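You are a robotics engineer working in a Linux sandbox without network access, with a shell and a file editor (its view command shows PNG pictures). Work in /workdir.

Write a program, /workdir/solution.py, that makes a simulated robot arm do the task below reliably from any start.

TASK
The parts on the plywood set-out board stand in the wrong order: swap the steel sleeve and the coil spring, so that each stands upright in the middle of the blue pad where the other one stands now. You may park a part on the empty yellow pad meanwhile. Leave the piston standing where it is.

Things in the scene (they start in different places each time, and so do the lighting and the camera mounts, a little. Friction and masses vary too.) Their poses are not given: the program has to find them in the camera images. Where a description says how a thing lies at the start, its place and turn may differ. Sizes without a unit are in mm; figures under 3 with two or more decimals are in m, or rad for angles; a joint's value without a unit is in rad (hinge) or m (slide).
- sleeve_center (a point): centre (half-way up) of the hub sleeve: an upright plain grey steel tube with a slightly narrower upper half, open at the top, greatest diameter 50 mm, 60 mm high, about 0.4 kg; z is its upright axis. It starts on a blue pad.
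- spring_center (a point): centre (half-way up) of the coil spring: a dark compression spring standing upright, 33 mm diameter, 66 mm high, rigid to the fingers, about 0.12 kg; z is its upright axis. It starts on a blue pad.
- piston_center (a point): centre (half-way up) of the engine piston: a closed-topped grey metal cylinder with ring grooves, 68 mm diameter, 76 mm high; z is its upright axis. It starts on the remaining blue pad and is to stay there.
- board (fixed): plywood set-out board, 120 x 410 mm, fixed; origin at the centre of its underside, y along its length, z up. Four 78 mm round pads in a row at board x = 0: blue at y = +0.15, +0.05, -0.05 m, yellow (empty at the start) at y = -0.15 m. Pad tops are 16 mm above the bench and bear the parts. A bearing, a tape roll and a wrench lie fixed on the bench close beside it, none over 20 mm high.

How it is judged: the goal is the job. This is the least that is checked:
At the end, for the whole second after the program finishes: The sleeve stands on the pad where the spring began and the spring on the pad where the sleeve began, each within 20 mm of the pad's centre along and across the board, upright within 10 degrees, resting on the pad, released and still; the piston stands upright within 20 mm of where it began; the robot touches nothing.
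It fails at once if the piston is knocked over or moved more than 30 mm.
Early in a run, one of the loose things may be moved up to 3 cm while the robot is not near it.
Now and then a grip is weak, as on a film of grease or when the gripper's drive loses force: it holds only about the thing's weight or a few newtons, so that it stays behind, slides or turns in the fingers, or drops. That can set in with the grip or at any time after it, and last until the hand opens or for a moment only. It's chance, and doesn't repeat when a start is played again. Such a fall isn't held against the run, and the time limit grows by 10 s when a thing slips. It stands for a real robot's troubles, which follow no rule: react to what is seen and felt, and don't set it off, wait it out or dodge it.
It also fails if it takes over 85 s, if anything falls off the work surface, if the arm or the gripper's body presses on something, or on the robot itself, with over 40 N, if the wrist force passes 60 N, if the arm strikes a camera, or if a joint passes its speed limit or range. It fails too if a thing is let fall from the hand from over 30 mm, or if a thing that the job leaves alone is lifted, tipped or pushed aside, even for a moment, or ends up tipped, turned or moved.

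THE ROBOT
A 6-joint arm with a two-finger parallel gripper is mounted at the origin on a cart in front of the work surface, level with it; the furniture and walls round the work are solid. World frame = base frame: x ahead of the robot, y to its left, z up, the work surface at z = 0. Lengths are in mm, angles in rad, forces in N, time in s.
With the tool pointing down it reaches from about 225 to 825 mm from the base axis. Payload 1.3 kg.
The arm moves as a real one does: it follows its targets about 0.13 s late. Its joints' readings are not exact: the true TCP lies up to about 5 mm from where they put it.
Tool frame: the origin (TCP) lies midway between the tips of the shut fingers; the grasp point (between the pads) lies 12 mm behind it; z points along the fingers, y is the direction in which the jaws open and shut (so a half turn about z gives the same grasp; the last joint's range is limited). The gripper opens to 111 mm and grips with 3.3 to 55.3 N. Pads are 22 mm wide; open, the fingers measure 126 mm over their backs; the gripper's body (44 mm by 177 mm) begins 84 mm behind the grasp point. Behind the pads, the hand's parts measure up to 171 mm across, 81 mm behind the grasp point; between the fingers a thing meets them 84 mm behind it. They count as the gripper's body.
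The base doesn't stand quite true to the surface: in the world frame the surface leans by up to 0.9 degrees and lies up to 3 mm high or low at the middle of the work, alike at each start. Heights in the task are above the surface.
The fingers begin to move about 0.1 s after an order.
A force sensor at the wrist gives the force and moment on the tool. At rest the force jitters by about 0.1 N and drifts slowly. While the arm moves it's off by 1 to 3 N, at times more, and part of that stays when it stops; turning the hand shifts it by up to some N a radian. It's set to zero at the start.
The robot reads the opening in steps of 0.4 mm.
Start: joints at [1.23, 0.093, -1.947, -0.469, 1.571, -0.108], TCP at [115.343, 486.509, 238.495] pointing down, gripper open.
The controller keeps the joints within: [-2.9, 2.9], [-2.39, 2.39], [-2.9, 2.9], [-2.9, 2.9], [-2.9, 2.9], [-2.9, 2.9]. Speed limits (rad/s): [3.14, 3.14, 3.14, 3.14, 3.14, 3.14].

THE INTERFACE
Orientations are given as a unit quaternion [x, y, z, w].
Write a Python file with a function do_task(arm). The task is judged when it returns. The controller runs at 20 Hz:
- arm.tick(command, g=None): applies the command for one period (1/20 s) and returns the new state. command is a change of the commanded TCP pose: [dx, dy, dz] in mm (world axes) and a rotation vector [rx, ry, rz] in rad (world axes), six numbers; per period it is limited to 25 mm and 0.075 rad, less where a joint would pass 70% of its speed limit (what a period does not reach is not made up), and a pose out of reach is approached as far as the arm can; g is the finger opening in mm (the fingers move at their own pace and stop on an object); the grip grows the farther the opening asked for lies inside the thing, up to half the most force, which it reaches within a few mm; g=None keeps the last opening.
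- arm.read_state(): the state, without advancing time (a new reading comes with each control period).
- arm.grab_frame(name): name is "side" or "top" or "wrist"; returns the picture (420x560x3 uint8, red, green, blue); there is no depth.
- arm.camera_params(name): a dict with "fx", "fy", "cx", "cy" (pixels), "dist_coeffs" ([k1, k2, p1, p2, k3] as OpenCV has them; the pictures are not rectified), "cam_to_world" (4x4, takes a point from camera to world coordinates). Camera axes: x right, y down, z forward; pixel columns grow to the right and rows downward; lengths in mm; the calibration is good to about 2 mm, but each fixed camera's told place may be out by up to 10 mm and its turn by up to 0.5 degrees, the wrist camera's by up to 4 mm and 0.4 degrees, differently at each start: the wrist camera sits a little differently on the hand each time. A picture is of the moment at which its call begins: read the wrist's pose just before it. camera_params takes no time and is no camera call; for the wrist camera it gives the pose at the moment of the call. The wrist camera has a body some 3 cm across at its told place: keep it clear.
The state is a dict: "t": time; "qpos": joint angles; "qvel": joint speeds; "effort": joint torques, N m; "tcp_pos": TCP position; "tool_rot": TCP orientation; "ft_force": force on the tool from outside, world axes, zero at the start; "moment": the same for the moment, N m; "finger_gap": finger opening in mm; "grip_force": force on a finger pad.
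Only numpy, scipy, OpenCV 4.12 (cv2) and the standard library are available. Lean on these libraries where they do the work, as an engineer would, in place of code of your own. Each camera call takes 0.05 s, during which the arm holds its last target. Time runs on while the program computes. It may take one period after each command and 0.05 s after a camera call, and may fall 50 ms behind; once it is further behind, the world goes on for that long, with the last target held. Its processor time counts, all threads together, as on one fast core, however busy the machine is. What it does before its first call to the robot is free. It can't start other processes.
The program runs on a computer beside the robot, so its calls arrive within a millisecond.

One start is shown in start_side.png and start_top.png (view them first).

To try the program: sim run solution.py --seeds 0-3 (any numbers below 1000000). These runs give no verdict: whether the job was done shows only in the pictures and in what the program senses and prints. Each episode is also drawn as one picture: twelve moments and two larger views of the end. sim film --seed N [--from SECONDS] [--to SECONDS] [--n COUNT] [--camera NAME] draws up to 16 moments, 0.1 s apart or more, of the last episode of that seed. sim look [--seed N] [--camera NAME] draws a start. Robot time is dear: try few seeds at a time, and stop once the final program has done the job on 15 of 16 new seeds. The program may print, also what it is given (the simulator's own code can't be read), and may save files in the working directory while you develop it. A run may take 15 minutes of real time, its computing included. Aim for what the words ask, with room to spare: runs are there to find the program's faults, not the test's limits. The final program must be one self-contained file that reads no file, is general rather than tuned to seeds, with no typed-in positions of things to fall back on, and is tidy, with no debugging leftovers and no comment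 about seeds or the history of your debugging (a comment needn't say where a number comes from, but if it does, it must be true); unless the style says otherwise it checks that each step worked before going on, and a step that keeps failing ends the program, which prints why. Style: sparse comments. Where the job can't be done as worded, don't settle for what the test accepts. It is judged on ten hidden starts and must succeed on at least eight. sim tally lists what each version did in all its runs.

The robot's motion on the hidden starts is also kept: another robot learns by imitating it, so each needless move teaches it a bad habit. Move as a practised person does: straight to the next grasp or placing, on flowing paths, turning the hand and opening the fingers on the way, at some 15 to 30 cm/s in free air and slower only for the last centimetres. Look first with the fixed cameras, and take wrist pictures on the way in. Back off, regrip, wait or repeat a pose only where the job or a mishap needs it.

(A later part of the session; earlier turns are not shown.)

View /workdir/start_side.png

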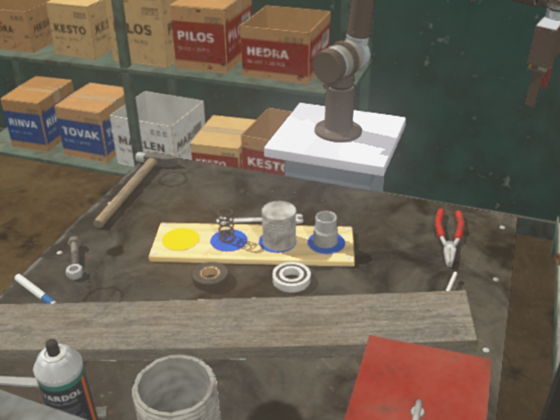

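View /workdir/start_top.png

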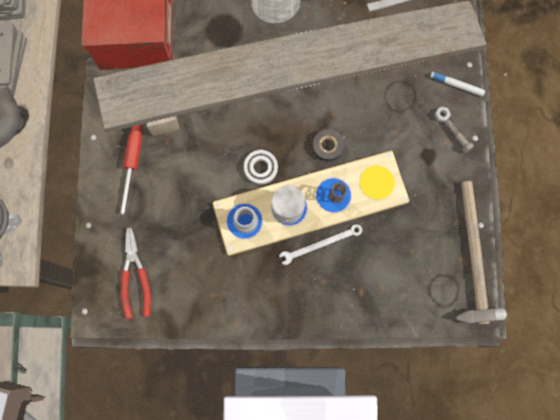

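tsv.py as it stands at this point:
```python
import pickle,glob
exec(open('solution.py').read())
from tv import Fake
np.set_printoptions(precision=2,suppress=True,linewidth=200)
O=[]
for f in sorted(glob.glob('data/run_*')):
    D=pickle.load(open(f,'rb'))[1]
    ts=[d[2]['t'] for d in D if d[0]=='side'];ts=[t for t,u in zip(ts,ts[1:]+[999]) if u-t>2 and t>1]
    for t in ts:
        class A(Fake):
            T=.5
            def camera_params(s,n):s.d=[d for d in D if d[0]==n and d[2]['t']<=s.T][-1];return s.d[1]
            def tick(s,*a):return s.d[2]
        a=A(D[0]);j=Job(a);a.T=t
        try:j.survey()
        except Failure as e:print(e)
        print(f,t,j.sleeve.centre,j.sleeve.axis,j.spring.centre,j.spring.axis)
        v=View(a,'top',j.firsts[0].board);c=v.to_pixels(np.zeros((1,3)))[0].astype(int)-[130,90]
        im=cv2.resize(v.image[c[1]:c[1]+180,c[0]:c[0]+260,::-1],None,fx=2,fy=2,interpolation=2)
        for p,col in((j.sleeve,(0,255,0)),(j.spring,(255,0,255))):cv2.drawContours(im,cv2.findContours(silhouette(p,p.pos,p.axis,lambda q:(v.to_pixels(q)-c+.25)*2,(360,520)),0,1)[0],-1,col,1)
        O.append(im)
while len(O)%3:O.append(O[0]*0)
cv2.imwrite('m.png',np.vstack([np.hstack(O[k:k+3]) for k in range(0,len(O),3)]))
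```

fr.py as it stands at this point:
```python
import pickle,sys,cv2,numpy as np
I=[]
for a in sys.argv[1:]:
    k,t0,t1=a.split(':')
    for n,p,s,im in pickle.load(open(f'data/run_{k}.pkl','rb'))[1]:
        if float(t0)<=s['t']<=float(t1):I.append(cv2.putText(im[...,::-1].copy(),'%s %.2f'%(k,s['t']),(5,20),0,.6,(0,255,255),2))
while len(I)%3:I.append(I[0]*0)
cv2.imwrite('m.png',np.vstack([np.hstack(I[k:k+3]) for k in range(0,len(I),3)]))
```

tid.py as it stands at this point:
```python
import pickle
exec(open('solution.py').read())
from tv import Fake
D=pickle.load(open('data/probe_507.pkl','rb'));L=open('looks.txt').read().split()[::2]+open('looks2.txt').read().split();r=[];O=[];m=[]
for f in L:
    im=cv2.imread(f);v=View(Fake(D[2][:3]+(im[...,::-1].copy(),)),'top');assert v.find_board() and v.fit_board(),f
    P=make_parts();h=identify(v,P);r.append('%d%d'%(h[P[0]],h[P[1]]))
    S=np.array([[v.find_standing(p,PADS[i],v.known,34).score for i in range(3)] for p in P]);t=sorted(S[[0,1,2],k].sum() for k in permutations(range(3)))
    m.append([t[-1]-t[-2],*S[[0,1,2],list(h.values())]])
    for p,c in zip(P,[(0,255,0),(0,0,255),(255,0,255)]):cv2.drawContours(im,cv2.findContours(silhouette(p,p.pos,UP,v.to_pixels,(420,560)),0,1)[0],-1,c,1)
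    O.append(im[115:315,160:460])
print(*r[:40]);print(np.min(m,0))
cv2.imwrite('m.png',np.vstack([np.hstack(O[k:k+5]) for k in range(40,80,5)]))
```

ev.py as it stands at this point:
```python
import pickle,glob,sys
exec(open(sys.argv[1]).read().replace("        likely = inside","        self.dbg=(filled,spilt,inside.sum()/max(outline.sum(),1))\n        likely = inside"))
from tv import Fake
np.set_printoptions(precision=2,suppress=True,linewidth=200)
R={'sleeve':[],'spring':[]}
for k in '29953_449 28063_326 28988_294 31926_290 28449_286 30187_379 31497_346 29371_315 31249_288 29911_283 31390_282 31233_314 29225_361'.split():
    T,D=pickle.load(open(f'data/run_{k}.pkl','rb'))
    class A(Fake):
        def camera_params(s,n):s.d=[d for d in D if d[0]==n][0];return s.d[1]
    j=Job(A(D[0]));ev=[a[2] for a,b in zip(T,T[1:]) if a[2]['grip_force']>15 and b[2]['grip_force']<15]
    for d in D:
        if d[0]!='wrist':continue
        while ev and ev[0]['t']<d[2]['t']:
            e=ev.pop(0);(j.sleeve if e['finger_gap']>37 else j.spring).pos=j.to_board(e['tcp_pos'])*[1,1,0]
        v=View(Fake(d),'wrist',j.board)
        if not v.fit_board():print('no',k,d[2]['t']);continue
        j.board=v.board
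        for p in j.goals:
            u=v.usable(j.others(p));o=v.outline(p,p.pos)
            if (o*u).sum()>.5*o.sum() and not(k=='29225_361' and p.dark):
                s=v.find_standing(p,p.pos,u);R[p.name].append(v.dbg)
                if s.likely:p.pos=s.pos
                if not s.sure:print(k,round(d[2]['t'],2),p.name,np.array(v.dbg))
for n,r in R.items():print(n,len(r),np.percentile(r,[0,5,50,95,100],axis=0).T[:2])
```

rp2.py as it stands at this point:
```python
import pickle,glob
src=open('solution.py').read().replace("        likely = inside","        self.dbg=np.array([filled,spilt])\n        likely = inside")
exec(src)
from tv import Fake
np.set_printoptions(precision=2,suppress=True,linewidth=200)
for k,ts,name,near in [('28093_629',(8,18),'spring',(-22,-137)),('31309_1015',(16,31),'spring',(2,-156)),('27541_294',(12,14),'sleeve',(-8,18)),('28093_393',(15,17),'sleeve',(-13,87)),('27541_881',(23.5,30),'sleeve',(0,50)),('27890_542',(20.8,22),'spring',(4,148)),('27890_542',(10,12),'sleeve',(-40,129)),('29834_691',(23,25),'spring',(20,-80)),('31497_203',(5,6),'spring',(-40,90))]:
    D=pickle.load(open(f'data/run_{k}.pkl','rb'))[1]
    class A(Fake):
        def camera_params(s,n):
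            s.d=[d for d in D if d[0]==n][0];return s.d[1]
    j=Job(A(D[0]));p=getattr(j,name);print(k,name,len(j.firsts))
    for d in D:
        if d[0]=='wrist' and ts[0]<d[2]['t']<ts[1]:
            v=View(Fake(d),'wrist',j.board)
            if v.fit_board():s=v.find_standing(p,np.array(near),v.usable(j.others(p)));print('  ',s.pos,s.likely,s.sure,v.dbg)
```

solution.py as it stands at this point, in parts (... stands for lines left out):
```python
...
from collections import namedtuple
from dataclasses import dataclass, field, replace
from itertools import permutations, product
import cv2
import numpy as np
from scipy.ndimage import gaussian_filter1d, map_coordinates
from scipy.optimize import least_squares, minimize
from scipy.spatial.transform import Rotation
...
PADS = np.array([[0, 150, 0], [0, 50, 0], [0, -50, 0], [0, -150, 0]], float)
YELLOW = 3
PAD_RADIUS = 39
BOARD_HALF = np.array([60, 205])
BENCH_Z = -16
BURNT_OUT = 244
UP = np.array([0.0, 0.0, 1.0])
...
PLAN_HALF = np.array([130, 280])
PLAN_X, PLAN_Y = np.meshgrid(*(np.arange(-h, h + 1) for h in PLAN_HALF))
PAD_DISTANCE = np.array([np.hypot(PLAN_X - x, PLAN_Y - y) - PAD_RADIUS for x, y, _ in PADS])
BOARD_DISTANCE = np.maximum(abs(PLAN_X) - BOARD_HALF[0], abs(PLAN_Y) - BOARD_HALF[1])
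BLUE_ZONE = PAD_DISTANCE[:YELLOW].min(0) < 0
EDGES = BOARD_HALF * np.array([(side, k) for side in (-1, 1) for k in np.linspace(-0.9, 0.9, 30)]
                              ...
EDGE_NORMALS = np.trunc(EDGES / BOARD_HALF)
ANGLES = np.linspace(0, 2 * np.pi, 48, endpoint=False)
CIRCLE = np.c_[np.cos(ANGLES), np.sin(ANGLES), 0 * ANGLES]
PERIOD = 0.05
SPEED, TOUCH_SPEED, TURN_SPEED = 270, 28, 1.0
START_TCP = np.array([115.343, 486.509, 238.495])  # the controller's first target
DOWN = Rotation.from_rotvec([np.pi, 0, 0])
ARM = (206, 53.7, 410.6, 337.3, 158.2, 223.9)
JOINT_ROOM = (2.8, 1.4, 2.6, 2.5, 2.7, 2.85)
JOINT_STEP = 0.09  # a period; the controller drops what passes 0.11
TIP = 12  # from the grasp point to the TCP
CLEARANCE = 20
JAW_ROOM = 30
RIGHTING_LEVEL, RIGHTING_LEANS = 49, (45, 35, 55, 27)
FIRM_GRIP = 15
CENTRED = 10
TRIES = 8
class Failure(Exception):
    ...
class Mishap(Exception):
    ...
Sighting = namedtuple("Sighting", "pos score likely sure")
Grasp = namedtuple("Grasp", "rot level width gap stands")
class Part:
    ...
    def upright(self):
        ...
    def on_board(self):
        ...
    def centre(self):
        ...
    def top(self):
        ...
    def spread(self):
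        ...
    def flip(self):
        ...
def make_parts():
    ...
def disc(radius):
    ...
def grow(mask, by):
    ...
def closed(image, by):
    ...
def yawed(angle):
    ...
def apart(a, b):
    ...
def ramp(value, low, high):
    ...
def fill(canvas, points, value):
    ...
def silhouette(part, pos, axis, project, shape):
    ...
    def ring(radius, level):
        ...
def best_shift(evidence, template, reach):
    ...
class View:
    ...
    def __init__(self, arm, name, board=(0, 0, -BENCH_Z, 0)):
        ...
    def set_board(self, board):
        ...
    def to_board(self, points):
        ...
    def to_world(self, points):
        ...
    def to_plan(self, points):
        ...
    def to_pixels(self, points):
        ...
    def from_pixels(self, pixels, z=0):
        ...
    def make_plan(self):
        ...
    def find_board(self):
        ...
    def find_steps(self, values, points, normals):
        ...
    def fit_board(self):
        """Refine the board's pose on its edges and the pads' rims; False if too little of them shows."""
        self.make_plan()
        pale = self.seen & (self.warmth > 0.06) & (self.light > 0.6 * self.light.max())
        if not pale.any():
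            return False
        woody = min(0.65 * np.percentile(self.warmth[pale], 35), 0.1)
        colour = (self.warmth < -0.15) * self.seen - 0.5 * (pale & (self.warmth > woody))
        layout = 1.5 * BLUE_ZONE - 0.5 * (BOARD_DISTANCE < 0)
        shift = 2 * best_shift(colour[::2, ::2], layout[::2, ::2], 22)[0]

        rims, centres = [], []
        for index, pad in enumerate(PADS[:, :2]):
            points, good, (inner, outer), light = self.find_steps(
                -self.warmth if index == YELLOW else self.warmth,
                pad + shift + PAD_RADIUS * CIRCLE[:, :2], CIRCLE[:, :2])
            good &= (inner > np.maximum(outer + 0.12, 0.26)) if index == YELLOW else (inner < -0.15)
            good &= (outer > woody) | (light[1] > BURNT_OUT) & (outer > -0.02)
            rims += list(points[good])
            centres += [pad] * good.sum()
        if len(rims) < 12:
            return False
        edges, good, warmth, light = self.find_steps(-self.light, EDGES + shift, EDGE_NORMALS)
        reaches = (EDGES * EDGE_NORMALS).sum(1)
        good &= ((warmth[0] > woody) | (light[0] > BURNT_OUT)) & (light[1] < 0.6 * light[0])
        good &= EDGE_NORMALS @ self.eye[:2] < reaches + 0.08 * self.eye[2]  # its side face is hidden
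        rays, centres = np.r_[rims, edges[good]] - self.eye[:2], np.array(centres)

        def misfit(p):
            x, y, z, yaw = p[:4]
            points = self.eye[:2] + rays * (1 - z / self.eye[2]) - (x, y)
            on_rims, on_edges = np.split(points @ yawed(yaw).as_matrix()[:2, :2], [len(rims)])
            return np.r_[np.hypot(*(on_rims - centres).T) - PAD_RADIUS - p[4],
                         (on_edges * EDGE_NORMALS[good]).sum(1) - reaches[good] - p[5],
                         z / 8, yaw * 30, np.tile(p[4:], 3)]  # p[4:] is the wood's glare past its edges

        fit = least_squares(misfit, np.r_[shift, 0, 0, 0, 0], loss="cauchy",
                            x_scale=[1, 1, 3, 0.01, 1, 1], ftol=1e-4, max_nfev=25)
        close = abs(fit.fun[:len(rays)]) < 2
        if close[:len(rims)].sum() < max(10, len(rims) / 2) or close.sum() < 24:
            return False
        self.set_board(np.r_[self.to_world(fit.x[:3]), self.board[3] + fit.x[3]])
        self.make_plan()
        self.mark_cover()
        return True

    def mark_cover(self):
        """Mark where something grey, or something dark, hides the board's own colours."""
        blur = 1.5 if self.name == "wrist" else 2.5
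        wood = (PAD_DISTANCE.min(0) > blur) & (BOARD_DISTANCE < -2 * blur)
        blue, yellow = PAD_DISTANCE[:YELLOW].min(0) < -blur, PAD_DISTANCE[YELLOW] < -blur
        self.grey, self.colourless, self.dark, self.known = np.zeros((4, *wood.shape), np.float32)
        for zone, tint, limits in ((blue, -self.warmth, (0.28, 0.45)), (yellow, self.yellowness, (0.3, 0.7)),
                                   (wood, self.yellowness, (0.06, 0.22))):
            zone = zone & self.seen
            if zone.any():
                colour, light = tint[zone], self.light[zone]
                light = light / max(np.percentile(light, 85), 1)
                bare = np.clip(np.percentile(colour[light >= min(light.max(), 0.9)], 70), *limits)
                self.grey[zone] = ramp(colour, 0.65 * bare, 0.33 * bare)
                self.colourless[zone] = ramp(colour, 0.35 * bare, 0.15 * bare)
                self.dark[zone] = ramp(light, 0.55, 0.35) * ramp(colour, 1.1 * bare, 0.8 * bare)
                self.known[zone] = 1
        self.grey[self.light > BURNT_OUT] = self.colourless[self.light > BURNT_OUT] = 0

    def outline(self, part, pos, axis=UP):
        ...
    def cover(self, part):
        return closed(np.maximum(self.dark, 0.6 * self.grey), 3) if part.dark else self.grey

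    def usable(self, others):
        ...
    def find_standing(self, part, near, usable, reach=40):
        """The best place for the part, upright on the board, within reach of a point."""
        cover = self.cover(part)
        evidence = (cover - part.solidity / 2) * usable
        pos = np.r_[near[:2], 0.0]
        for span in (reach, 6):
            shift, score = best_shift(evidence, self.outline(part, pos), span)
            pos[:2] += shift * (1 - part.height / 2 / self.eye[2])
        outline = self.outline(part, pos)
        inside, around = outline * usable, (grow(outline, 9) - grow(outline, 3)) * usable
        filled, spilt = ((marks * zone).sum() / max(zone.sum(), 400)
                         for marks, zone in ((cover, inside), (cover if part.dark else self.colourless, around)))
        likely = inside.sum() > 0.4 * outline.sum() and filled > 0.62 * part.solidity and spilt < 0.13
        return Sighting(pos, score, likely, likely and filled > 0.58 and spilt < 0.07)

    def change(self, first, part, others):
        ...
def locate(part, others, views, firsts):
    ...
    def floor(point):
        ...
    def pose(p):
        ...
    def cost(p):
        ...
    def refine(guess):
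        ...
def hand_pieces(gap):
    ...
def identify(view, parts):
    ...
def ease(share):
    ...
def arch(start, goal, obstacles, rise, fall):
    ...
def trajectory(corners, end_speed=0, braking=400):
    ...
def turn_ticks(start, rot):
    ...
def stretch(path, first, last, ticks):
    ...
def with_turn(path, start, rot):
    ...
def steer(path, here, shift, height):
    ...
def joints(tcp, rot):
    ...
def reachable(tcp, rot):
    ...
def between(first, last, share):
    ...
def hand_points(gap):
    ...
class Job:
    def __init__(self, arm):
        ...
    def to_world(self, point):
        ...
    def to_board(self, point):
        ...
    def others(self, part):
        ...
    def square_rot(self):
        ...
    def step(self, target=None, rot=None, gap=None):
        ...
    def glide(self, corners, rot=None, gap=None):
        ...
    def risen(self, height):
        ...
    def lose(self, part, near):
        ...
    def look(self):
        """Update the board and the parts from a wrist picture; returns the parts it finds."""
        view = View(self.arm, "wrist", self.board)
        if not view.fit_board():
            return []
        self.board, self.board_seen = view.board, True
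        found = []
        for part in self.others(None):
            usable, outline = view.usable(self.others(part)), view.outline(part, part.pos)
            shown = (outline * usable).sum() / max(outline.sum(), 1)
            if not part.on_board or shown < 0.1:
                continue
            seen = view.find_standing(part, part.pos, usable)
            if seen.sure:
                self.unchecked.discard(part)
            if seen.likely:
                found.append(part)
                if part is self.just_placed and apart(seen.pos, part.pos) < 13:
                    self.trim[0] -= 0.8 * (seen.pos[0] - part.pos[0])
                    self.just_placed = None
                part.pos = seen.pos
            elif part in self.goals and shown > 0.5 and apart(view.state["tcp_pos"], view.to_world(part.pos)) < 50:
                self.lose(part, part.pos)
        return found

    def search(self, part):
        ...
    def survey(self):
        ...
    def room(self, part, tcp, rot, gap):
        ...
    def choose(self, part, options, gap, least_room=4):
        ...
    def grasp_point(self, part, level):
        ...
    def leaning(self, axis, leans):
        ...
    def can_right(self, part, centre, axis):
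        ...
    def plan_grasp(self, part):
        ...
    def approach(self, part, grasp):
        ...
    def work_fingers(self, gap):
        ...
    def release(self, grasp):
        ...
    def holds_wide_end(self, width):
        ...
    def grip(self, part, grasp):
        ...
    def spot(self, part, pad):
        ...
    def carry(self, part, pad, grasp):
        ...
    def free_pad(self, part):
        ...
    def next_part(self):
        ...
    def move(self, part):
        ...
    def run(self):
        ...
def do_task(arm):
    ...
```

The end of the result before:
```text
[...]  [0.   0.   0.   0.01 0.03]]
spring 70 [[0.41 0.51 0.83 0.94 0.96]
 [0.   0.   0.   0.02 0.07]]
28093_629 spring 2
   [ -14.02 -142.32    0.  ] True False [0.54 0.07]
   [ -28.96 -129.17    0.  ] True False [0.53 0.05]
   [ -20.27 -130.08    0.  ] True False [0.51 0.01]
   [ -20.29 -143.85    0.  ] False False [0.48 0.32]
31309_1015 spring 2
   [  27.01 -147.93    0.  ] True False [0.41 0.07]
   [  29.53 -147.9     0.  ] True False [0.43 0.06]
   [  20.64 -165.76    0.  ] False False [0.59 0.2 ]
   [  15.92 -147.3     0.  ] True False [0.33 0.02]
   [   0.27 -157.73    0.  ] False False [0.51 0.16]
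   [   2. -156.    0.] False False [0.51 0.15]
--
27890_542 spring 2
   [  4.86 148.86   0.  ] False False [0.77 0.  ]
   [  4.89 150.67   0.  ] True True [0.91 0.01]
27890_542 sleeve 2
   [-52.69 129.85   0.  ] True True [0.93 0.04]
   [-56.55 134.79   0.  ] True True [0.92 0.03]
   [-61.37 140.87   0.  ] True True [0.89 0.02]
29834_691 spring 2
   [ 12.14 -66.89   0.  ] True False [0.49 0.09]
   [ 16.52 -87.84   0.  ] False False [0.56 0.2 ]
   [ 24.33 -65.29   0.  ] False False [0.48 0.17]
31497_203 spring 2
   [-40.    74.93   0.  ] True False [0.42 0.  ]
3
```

```bash
cd /workdir; sed -e "s|^exec(.*|exec(open('solution.py').read().replace('return Sighting(pos, score,','self.dbg=getattr(self,\"dbg\",{});self.dbg[score]=(round(float(filled),2),round(float(spilt),2));return Sighting(pos, score,').replace('    if part.dark and clearest','    if part.dark:print(views[0].dbg[clearest.score],end=\" \")\\\\n    if part.dark and clearest'))|" tsv.py > tsv2.py; python3 tsv2.py | awk '{print $1,$2,$3,$(NF-2),$(NF-1),$NF}'
```

```text
(0.09, 0.0) data/run_27541_294.pkl 0.58 0.81 -0.06]
(0.58, 0.2) data/run_27541_768.pkl [0.18 0.98 0.01]
(0.56, 0.11) data/run_27541_881.pkl 1. 0. ]
(0.65, 0.0) data/run_27890_542.pkl [0. 0. 1.]
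(0.09, 0.0) data/run_28093_393.pkl [-0.94 -0.31 -0.12]
(0.09, 0.0) data/run_28093_393.pkl [-0.95 -0.32 0.01]
(0.09, 0.0) data/run_28093_629.pkl 0.12 -0.99 0.01]
(0.12, 0.02) data/run_28449_1146.pkl 0.37 -0. ]
(0.12, 0.02) data/run_28449_1146.pkl [-0.92 0.39 0.01]
(0.62, 0.0) data/run_29834_691.pkl [0. 0. 1.]
(0.09, 0.0) data/run_29834_691.pkl 0.17 -0.99 0.02]
(0.53, 0.0) data/run_29953_449.pkl [-0.27 0.61 -0.74]
(0.1, 0.0) data/run_30161_665.pkl [0.88 0.45 0.12]
(0.09, 0.0) data/run_31309_1015.pkl [-0.48 0.88 0.02]
(0.09, 0.0) data/run_31309_1015.pkl -0.48 -0. ]
(0.09, 0.0) data/run_31309_1194.pkl [-0.41 0.91 0.06]
(0.09, 0.0) data/run_31309_1194.pkl 0.91 0.1 ]
(0.09, 0.0) data/run_31309_1194.pkl [-0.42 0.9 0.08]
(0.09, 0.0) data/run_31309_1194.pkl 0.89 0.1 ]
(0.09, 0.0) data/run_31309_184.pkl [-0.48 0.88 0.02]
(0.43, 0.0) data/run_31309_476.pkl [0. 0. 1.]
(0.08, 0.0) data/run_31497_203.pkl 0.16 -0. ]
```

```bash
cd /workdir; python3 - <<'E'
s=open('solution.py').read()
a="        return Sighting(pos, score, likely, likely and filled > 0.58 and spilt < 0.07)"
assert a in s
s=s.replace(a,'''        sure = likely and filled > (0.58 if self.name == "wrist" else 0.35) and spilt < 0.07
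        return Sighting(pos, score, likely, sure)''')
open('solution.py','w').write(s)
E
python3 tsv.py | grep -c "33.  \] \[0. 0. 1.\]$"; sim run solution.py --seeds 206; sim run solution.py --seeds 300-307 | tee o1.txt
```

```text
4
seed 206: ran (18.05 s)
  peaks (forces smoothed over 0.04 s; joint_speed as a share of its limit): {'wrist_N': 6.82, 'joint_speed': 0.22}
  printed:
    Done: the sleeve and the spring are swapped.
seed 206 drawn, picture: /workdir/pics/film_38_206.png
1 run
seed 300: ran (17.1 s)
  peaks (forces smoothed over 0.04 s; joint_speed as a share of its limit): {'wrist_N': 6.44, 'joint_speed': 0.28}
  printed:
    Done: the sleeve and the spring are swapped.
seed 301: ran (59.33 s, 5.93 s of it while the program computed)
  peaks (forces smoothed over 0.04 s; joint_speed as a share of its limit): {'wrist_N': 2.67, 'joint_speed': 0.34}
  printed:
    Trying again: a part is not where it was.
    Trying again: a part is not where it was.
    Trying again: a part is not where it was.
    Trying again: a part is not where it was.
    Trying again: a part is not where it was.
    Trying again: a part is not where it was.
    Trying again: a part is not where it was.
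    Trying again: a part is not where it was.
    Stopped: the sleeve is not in its place after 8 tries.
seed 302: ran (19.1 s)
  peaks (forces smoothed over 0.04 s; joint_speed as a share of its limit): {'wrist_N': 6.03, 'joint_speed': 0.28}
  printed:
    Trying again: the sleeve slipped from the fingers.
    Done: the sleeve and the spring are swapped.
seed 303: ran (17.35 s)
  peaks (forces smoothed over 0.04 s; joint_speed as a share of its limit): {'wrist_N': 6.18, 'joint_speed': 0.26}
  printed:
    Done: the sleeve and the spring are swapped.
seed 304: ran (16.75 s)
  peaks (forces smoothed over 0.04 s; joint_speed as a share of its limit): {'wrist_N': 6.99, 'joint_speed': 0.25}
  printed:
    Done: the sleeve and the spring are swapped.
seed 305: ran (16.1 s)
  peaks (forces smoothed over 0.04 s; joint_speed as a share of its limit): {'wrist_N': 7.39, 'joint_speed': 0.23}
  printed:
    Done: the sleeve and the spring are swapped.
seed 306: ran (16.95 s)
  peaks (forces smoothed over 0.04 s; joint_speed as a share of its limit): {'wrist_N': 6.83, 'joint_speed': 0.32}
  printed:
    Done: the sleeve and the spring are swapped.
seed 307: ran (16.85 s, 0.05 s of it while the program computed)
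  peaks (forces smoothed over 0.04 s; joint_speed as a share of its limit): {'wrist_N': 6.44, 'joint_speed': 0.3}
  printed:
    Done: the sleeve and the spring are swapped.
seed 300 drawn, picture: /workdir/pics/film_46_300.png
seed 301 drawn, picture: /workdir/pics/film_46_301.png
seed 302 drawn, picture: /workdir/pics/film_46_302.png
seed 303 drawn, picture: /workdir/pics/film_46_303.png
seed 304 drawn, picture: /workdir/pics/film_46_304.png
seed 305 drawn, picture: /workdir/pics/film_46_305.png
seed 306 drawn, picture: /workdir/pics/film_46_306.png
seed 307 drawn, picture: /workdir/pics/film_46_307.png
8 run
```

```bash
cd /workdir; (cat solution.py trace.py; cat <<'E'
def _s(s):
    print(s.board,s.board_seen,[p.pos for p in s.parts]); raise Failure('harness stop')
Job.survey=_s
E
cat harness.py) > dev.py; sim run dev.py --seeds 301 | tee o.txt; k=$(grep -oE "log \S+" o.txt | cut -c5-); python3 fr.py $k:0:9
```

View /workdir/m.png

```text
seed 301: ran (4.65 s)
  peaks (forces smoothed over 0.04 s; joint_speed as a share of its limit): {'wrist_N': 2.12, 'joint_speed': 0.34}
  printed:
      look 2.20 
      look 2.40 sleeve[ -2.8 155.7]
      look 2.55 
    Trying again: a part is not where it was.
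    [ 495.53 -101.84   12.12    0.29] True [array([ -2.76, 155.7 ,   0.  ]), array([10.74, 38.29,  0.  ]), array([  5.83, -49.03,   0.  ])]
      search 3.30 (array([ -2.76, 155.7 ,  30.  ]), array([0., 0., 1.]))
    Stopped: harness stop.
    log 28911_67
seed 301 drawn, picture: /workdir/pics/film_47_301.png
1 run
```

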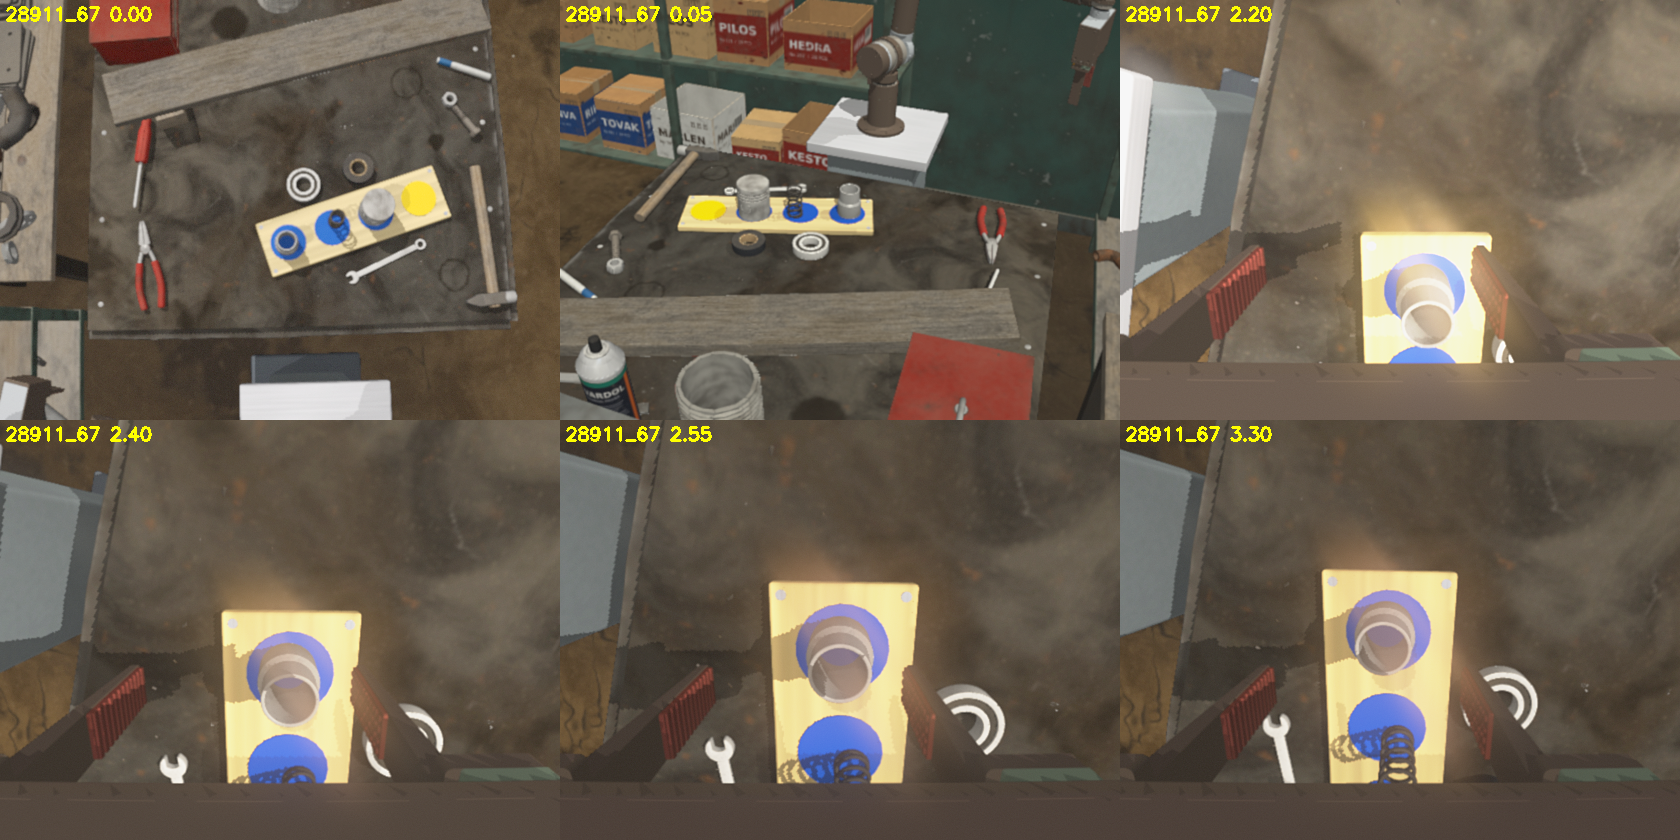

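```bash
cd /workdir; cp solution.py old.py; python3 - <<'E'
s=open('solution.py').read()
def rep(a,b):
    global s
    assert s.count(a)==1,(a,s.count(a))
    s=s.replace(a,b)
rep('''        filled, spilt = ((marks * zone).sum() / max(zone.sum(), 400)
                         for marks, zone in ((cover, inside), (cover if part.dark else self.colourless, around)))
''','''        stray = cover if part.dark else self.colourless
        body = inside * self.colourless > 0.5
        if body.any():  # glare greys a shadow on a blue pad, but leaves it bluer than the part
            stray = stray * ramp(self.warmth - np.median(self.warmth[body]), -0.14, -0.07)
        filled, spilt = ((marks * zone).sum() / max(zone.sum(), 400)
                         for marks, zone in ((cover, inside), (closed(stray, 3), around)))
''')
rep('''        return closed(np.maximum(self.dark, 0.6 * self.grey), 3) if part.dark else self.grey''','''        grey_weight = 0.85 if self.name == "wrist" else 0.6
        return closed(np.maximum(self.dark, grey_weight * self.grey), 3) if part.dark else self.grey''')
rep("(blue, -self.warmth, (0.28, 0.45))","(blue, veil - self.warmth, (0.28, 0.45))")
rep('''        self.grey, self.colourless, self.dark''','''        bare_blue = self.warmth[blue & self.seen & (self.warmth < -0.1)]
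        veil = 0.13 * ramp(np.median(bare_blue), -0.38, -0.2) if len(bare_blue) else 0  # the wood's warm glare
        self.grey, self.colourless, self.dark''')
rep("(self.warmth < -0.15) * self.seen","(self.warmth < -0.1) * self.seen");rep("(inner < -0.15)","(inner < -0.1)")
rep('''            if seen.likely:
                found.append''','''            unmoved = part not in self.unchecked and seen.score > 0 and apart(seen.pos, part.pos) < 6
            if seen.likely or unmoved and shown > 0.4:
                found.append''')
open('solution.py','w').write(s)
s=open('ev.py').read()
s=s.replace("'29953_449 ","'28911_67 29953_449 ").replace("        v=View(Fake(d),'wrist',j.board)\n","""        v0=View(Fake(d),'wrist',j.board);ok=v0.fit_board()
        if len(sys.argv)>2:
            f=np.float32(d[3])*1.05;b=cv2.GaussianBlur(np.float32(f.max(2)>225),(0,0),35);d=d[:3]+(np.uint8(np.clip(255*((f/255)**2.2+b[...,None]*float(sys.argv[2])*[1,.6,.3] if 0 else (f/255)**2.2+b[...,None]*float(sys.argv[2])*np.array([1,.6,.3]))**(1/2.2),0,255)),)
        v=View(Fake(d),'wrist',j.board)
""").replace("R[p.name].append(v.dbg)","R[p.name].append(v.dbg[:2]+(apart(s.pos,v0.find_standing(p,p.pos,v0.usable(j.others(p))).pos) if ok else 0,s.likely,s.sure))").replace("if not s.sure:print","if not s.likely or k=='28911_67':print").replace(".T[:2])",".T[:3].tolist().__repr__() and np.percentile(np.array(r,float),[0,5,50,95,100],axis=0).T[:3],np.sum(r,0)[3:])").replace("np.percentile(r,[0,5,50,95,100],axis=0).T[:3].tolist().__repr__() and ","")
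open('ev.py','w').write(s)
E
python3 ev.py solution.py > a.txt & python3 ev.py solution.py .4 > b.txt & python3 ev.py old.py .4 > c.txt & python3 tid.py; wait; cat a.txt; echo BLOOM; cat b.txt; echo OLD BLOOM; tail -6 c.txt; python3 rp2.py | grep -A4 spring;  python3 tsv.py | cut -c10-
```

```text
12 20 02 01 12 10 02 20 20 02 12 21 10 20 01 12 20 02 21 20 01 21 12 21 10 01 20 10 02 12 10 20 01 01 21 02 01 02 01 10
[ 692.37  367.64  135.83 1789.49]
no 28911_67 2.2
28911_67 2.4 sleeve [0.99 0.06 0.95]
28911_67 2.55 sleeve [0.99 0.1  0.94]
28911_67 3.3 sleeve [0.99 0.19 0.98]
no 29953_449 2.65
no 30187_379 2.1
sleeve 96 [[0.86 0.92 0.97 0.99 0.99]
 [0.   0.   0.   0.01 0.19]
 [0.   0.   0.   0.   0.  ]] [95. 94.]
spring 70 [[0.44 0.56 0.85 0.93 0.97]
 [0.   0.   0.   0.01 0.05]
 [0.   0.   0.   0.   0.  ]] [70. 65.]
BLOOM
no 28911_67 2.2
28911_67 2.4 sleeve [0.82 0.08 0.95]
28911_67 2.55 sleeve [0.92 0.12 0.94]
28911_67 3.3 sleeve [0.91 0.21 0.96]
no 29953_449 2.65
no 29953_449 7.35
no 30187_379 2.1
31390_282 6.6 sleeve [0.57 0.   0.87]
sleeve 95 [[0.57 0.78 0.93 0.97 1.  ]
 [0.   0.   0.   0.02 0.21]
 [0.   0.   0.86 1.98 2.79]] [93. 91.]
spring 70 [[ 0.41  0.48  0.71  0.81  0.87]
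 [ 0.    0.    0.    0.02  0.09]
 [ 0.    0.    0.87  3.18 15.94]] [70. 58.]
OLD BLOOM
sleeve 95 [[0.6  0.81 0.94 0.98 0.99]
 [0.   0.   0.   0.13 0.36]
 [0.   0.   0.88 3.66 7.67]] [88. 83.]
spring 70 [[ 0.31  0.35  0.52  0.61  0.72]
 [ 0.    0.    0.01  0.2   0.3 ]
 [ 0.    0.    0.88  9.7  15.94]] [59.  6.]
28093_629 spring 2
   [ -14.02 -142.32    0.  ] True False [0.54 0.07]
   [ -28.96 -129.17    0.  ] True False [0.53 0.05]
   [ -20.27 -130.08    0.  ] True False [0.51 0.01]
   [ -20.29 -143.85    0.  ] False False [0.48 0.32]
31309_1015 spring 2
   [  27.01 -147.93    0.  ] True False [0.41 0.07]
   [  29.52 -147.91    0.  ] True False [0.43 0.06]
   [  20.64 -165.76    0.  ] False False [0.6  0.19]
   [  15.92 -147.3     0.  ] True False [0.33 0.02]
--
27890_542 spring 2
   [  4.86 149.71   0.  ] False False [0.83 0.  ]
   [  4.89 150.67   0.  ] True True [0.92 0.  ]
27890_542 sleeve 2
   [-52.69 129.85   0.  ] True True [0.92 0.04]
--
29834_691 spring 2
   [ 12.14 -66.89   0.  ] True False [0.51 0.06]
   [ 16.52 -87.84   0.  ] False False [0.57 0.19]
   [ 24.33 -65.29   0.  ] False False [0.48 0.14]
31497_203 spring 2
   [-40.    74.93   0.  ] True False [0.42 0.  ]
27541_294.pkl 9.8083 [-8.82 18.14 24.95] [-0.35 -0.93 -0.06] [55.33 88.59 13.21] [ 0.58  0.81 -0.06]
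27541_768.pkl 8.6 [-81.06   3.53  12.54] [ 0.06  1.   -0.01] [ -3.99 115.62  15.81] [0.2  0.98 0.01]
27541_881.pkl 8.4 [-72.99 -36.11  11.19] [ 0.92  0.4  -0.04] [-18.2  118.05  14.91] [ 0.06  1.   -0.  ]
27890_542.pkl 8.1 [-50.65 128.71  24.5 ] [-0.74  0.67 -0.03] [-6.83 40.25 33.  ] [0. 0. 1.]
28093_393.pkl 6.7 [-13.13 -47.82  30.  ] [0. 0. 1.] [-102.04   33.53    5.6 ] [-0.95 -0.31 -0.02]
28093_393.pkl 19.175 [-13.39  87.03  25.49] [-0.34 -0.94  0.05] [-101.77   33.84   -0.02] [-0.95 -0.32 -0.  ]
28093_629.pkl 12.35 [-13.3  -47.68  30.  ] [0. 0. 1.] [ -21.92 -137.1    16.52] [ 0.11 -0.99  0.01]
28449_1146.pkl 10.85 [88.43 36.12  9.19] [-0.43  0.9   0.02] [-109.27  -86.41    0.2 ] [-0.92  0.39  0.  ]
28449_1146.pkl 26.7167 [86.88 42.17 11.13] [-0.52  0.85  0.11] [-109.29  -86.74    0.57] [-0.93  0.38 -0.01]
29834_691.pkl 6.45 [  6.93 148.36  30.  ] [0. 0. 1.] [  0.98 -47.07  33.  ] [0. 0. 1.]
29834_691.pkl 20.7833 [   0.71 -157.07   30.  ] [0. 0. 1.] [ 20.84 -80.56  16.46] [ 0.2  -0.98  0.01]
29953_449.pkl 21.2 [-0.64 50.02 30.  ] [0. 0. 1.] [  2.93 150.    33.  ] [0. 0. 1.]
30161_665.pkl 13.65 [   5.97 -149.15   30.  ] [0. 0. 1.] [ 99.97 -25.17  -0.55] [0.91 0.41 0.03]
31309_1015.pkl 7.85 [  9.46 -55.25  30.  ] [0. 0. 1.] [47.61 75.75 16.33] [-0.49  0.87  0.02]
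31309_1015.pkl 25.25 [  9.46 -55.25  30.  ] [0. 0. 1.] [   1.85 -156.21   16.5 ] [-0.88 -0.47 -0.01]
31309_1194.pkl 7.9 [  9.83 -55.93  30.  ] [0. 0. 1.] [73.01 73.67  4.95] [-0.39  0.91  0.16]
31309_1194.pkl 18.2667 [ 10.35 -55.24  30.  ] [0. 0. 1.] [74.96 70.62  4.52] [-0.42  0.9   0.11]
31309_1194.pkl 28.6917 [  9.63 -56.16  30.  ] [0. 0. 1.] [75.86 68.83  4.02] [-0.42  0.9   0.11]
31309_1194.pkl 39.1167 [ 10.35 -55.24  30.  ] [0. 0. 1.] [76.04 67.37  3.64] [-0.44  0.89  0.11]
31309_184.pkl 7.85 [  9.46 -55.25  30.  ] [0. 0. 1.] [47.61 75.75 16.33] [-0.49  0.87  0.02]
31309_476.pkl 7.8 [ 10.35 -55.24  30.  ] [0. 0. 1.] [ 16.59 122.68  33.  ] [0. 0. 1.]
31497_203.pkl 9.65 [-10.77 -57.37  30.  ] [0. 0. 1.] [-59.63 100.24  16.67] [-0.98  0.18 -0.  ]
```

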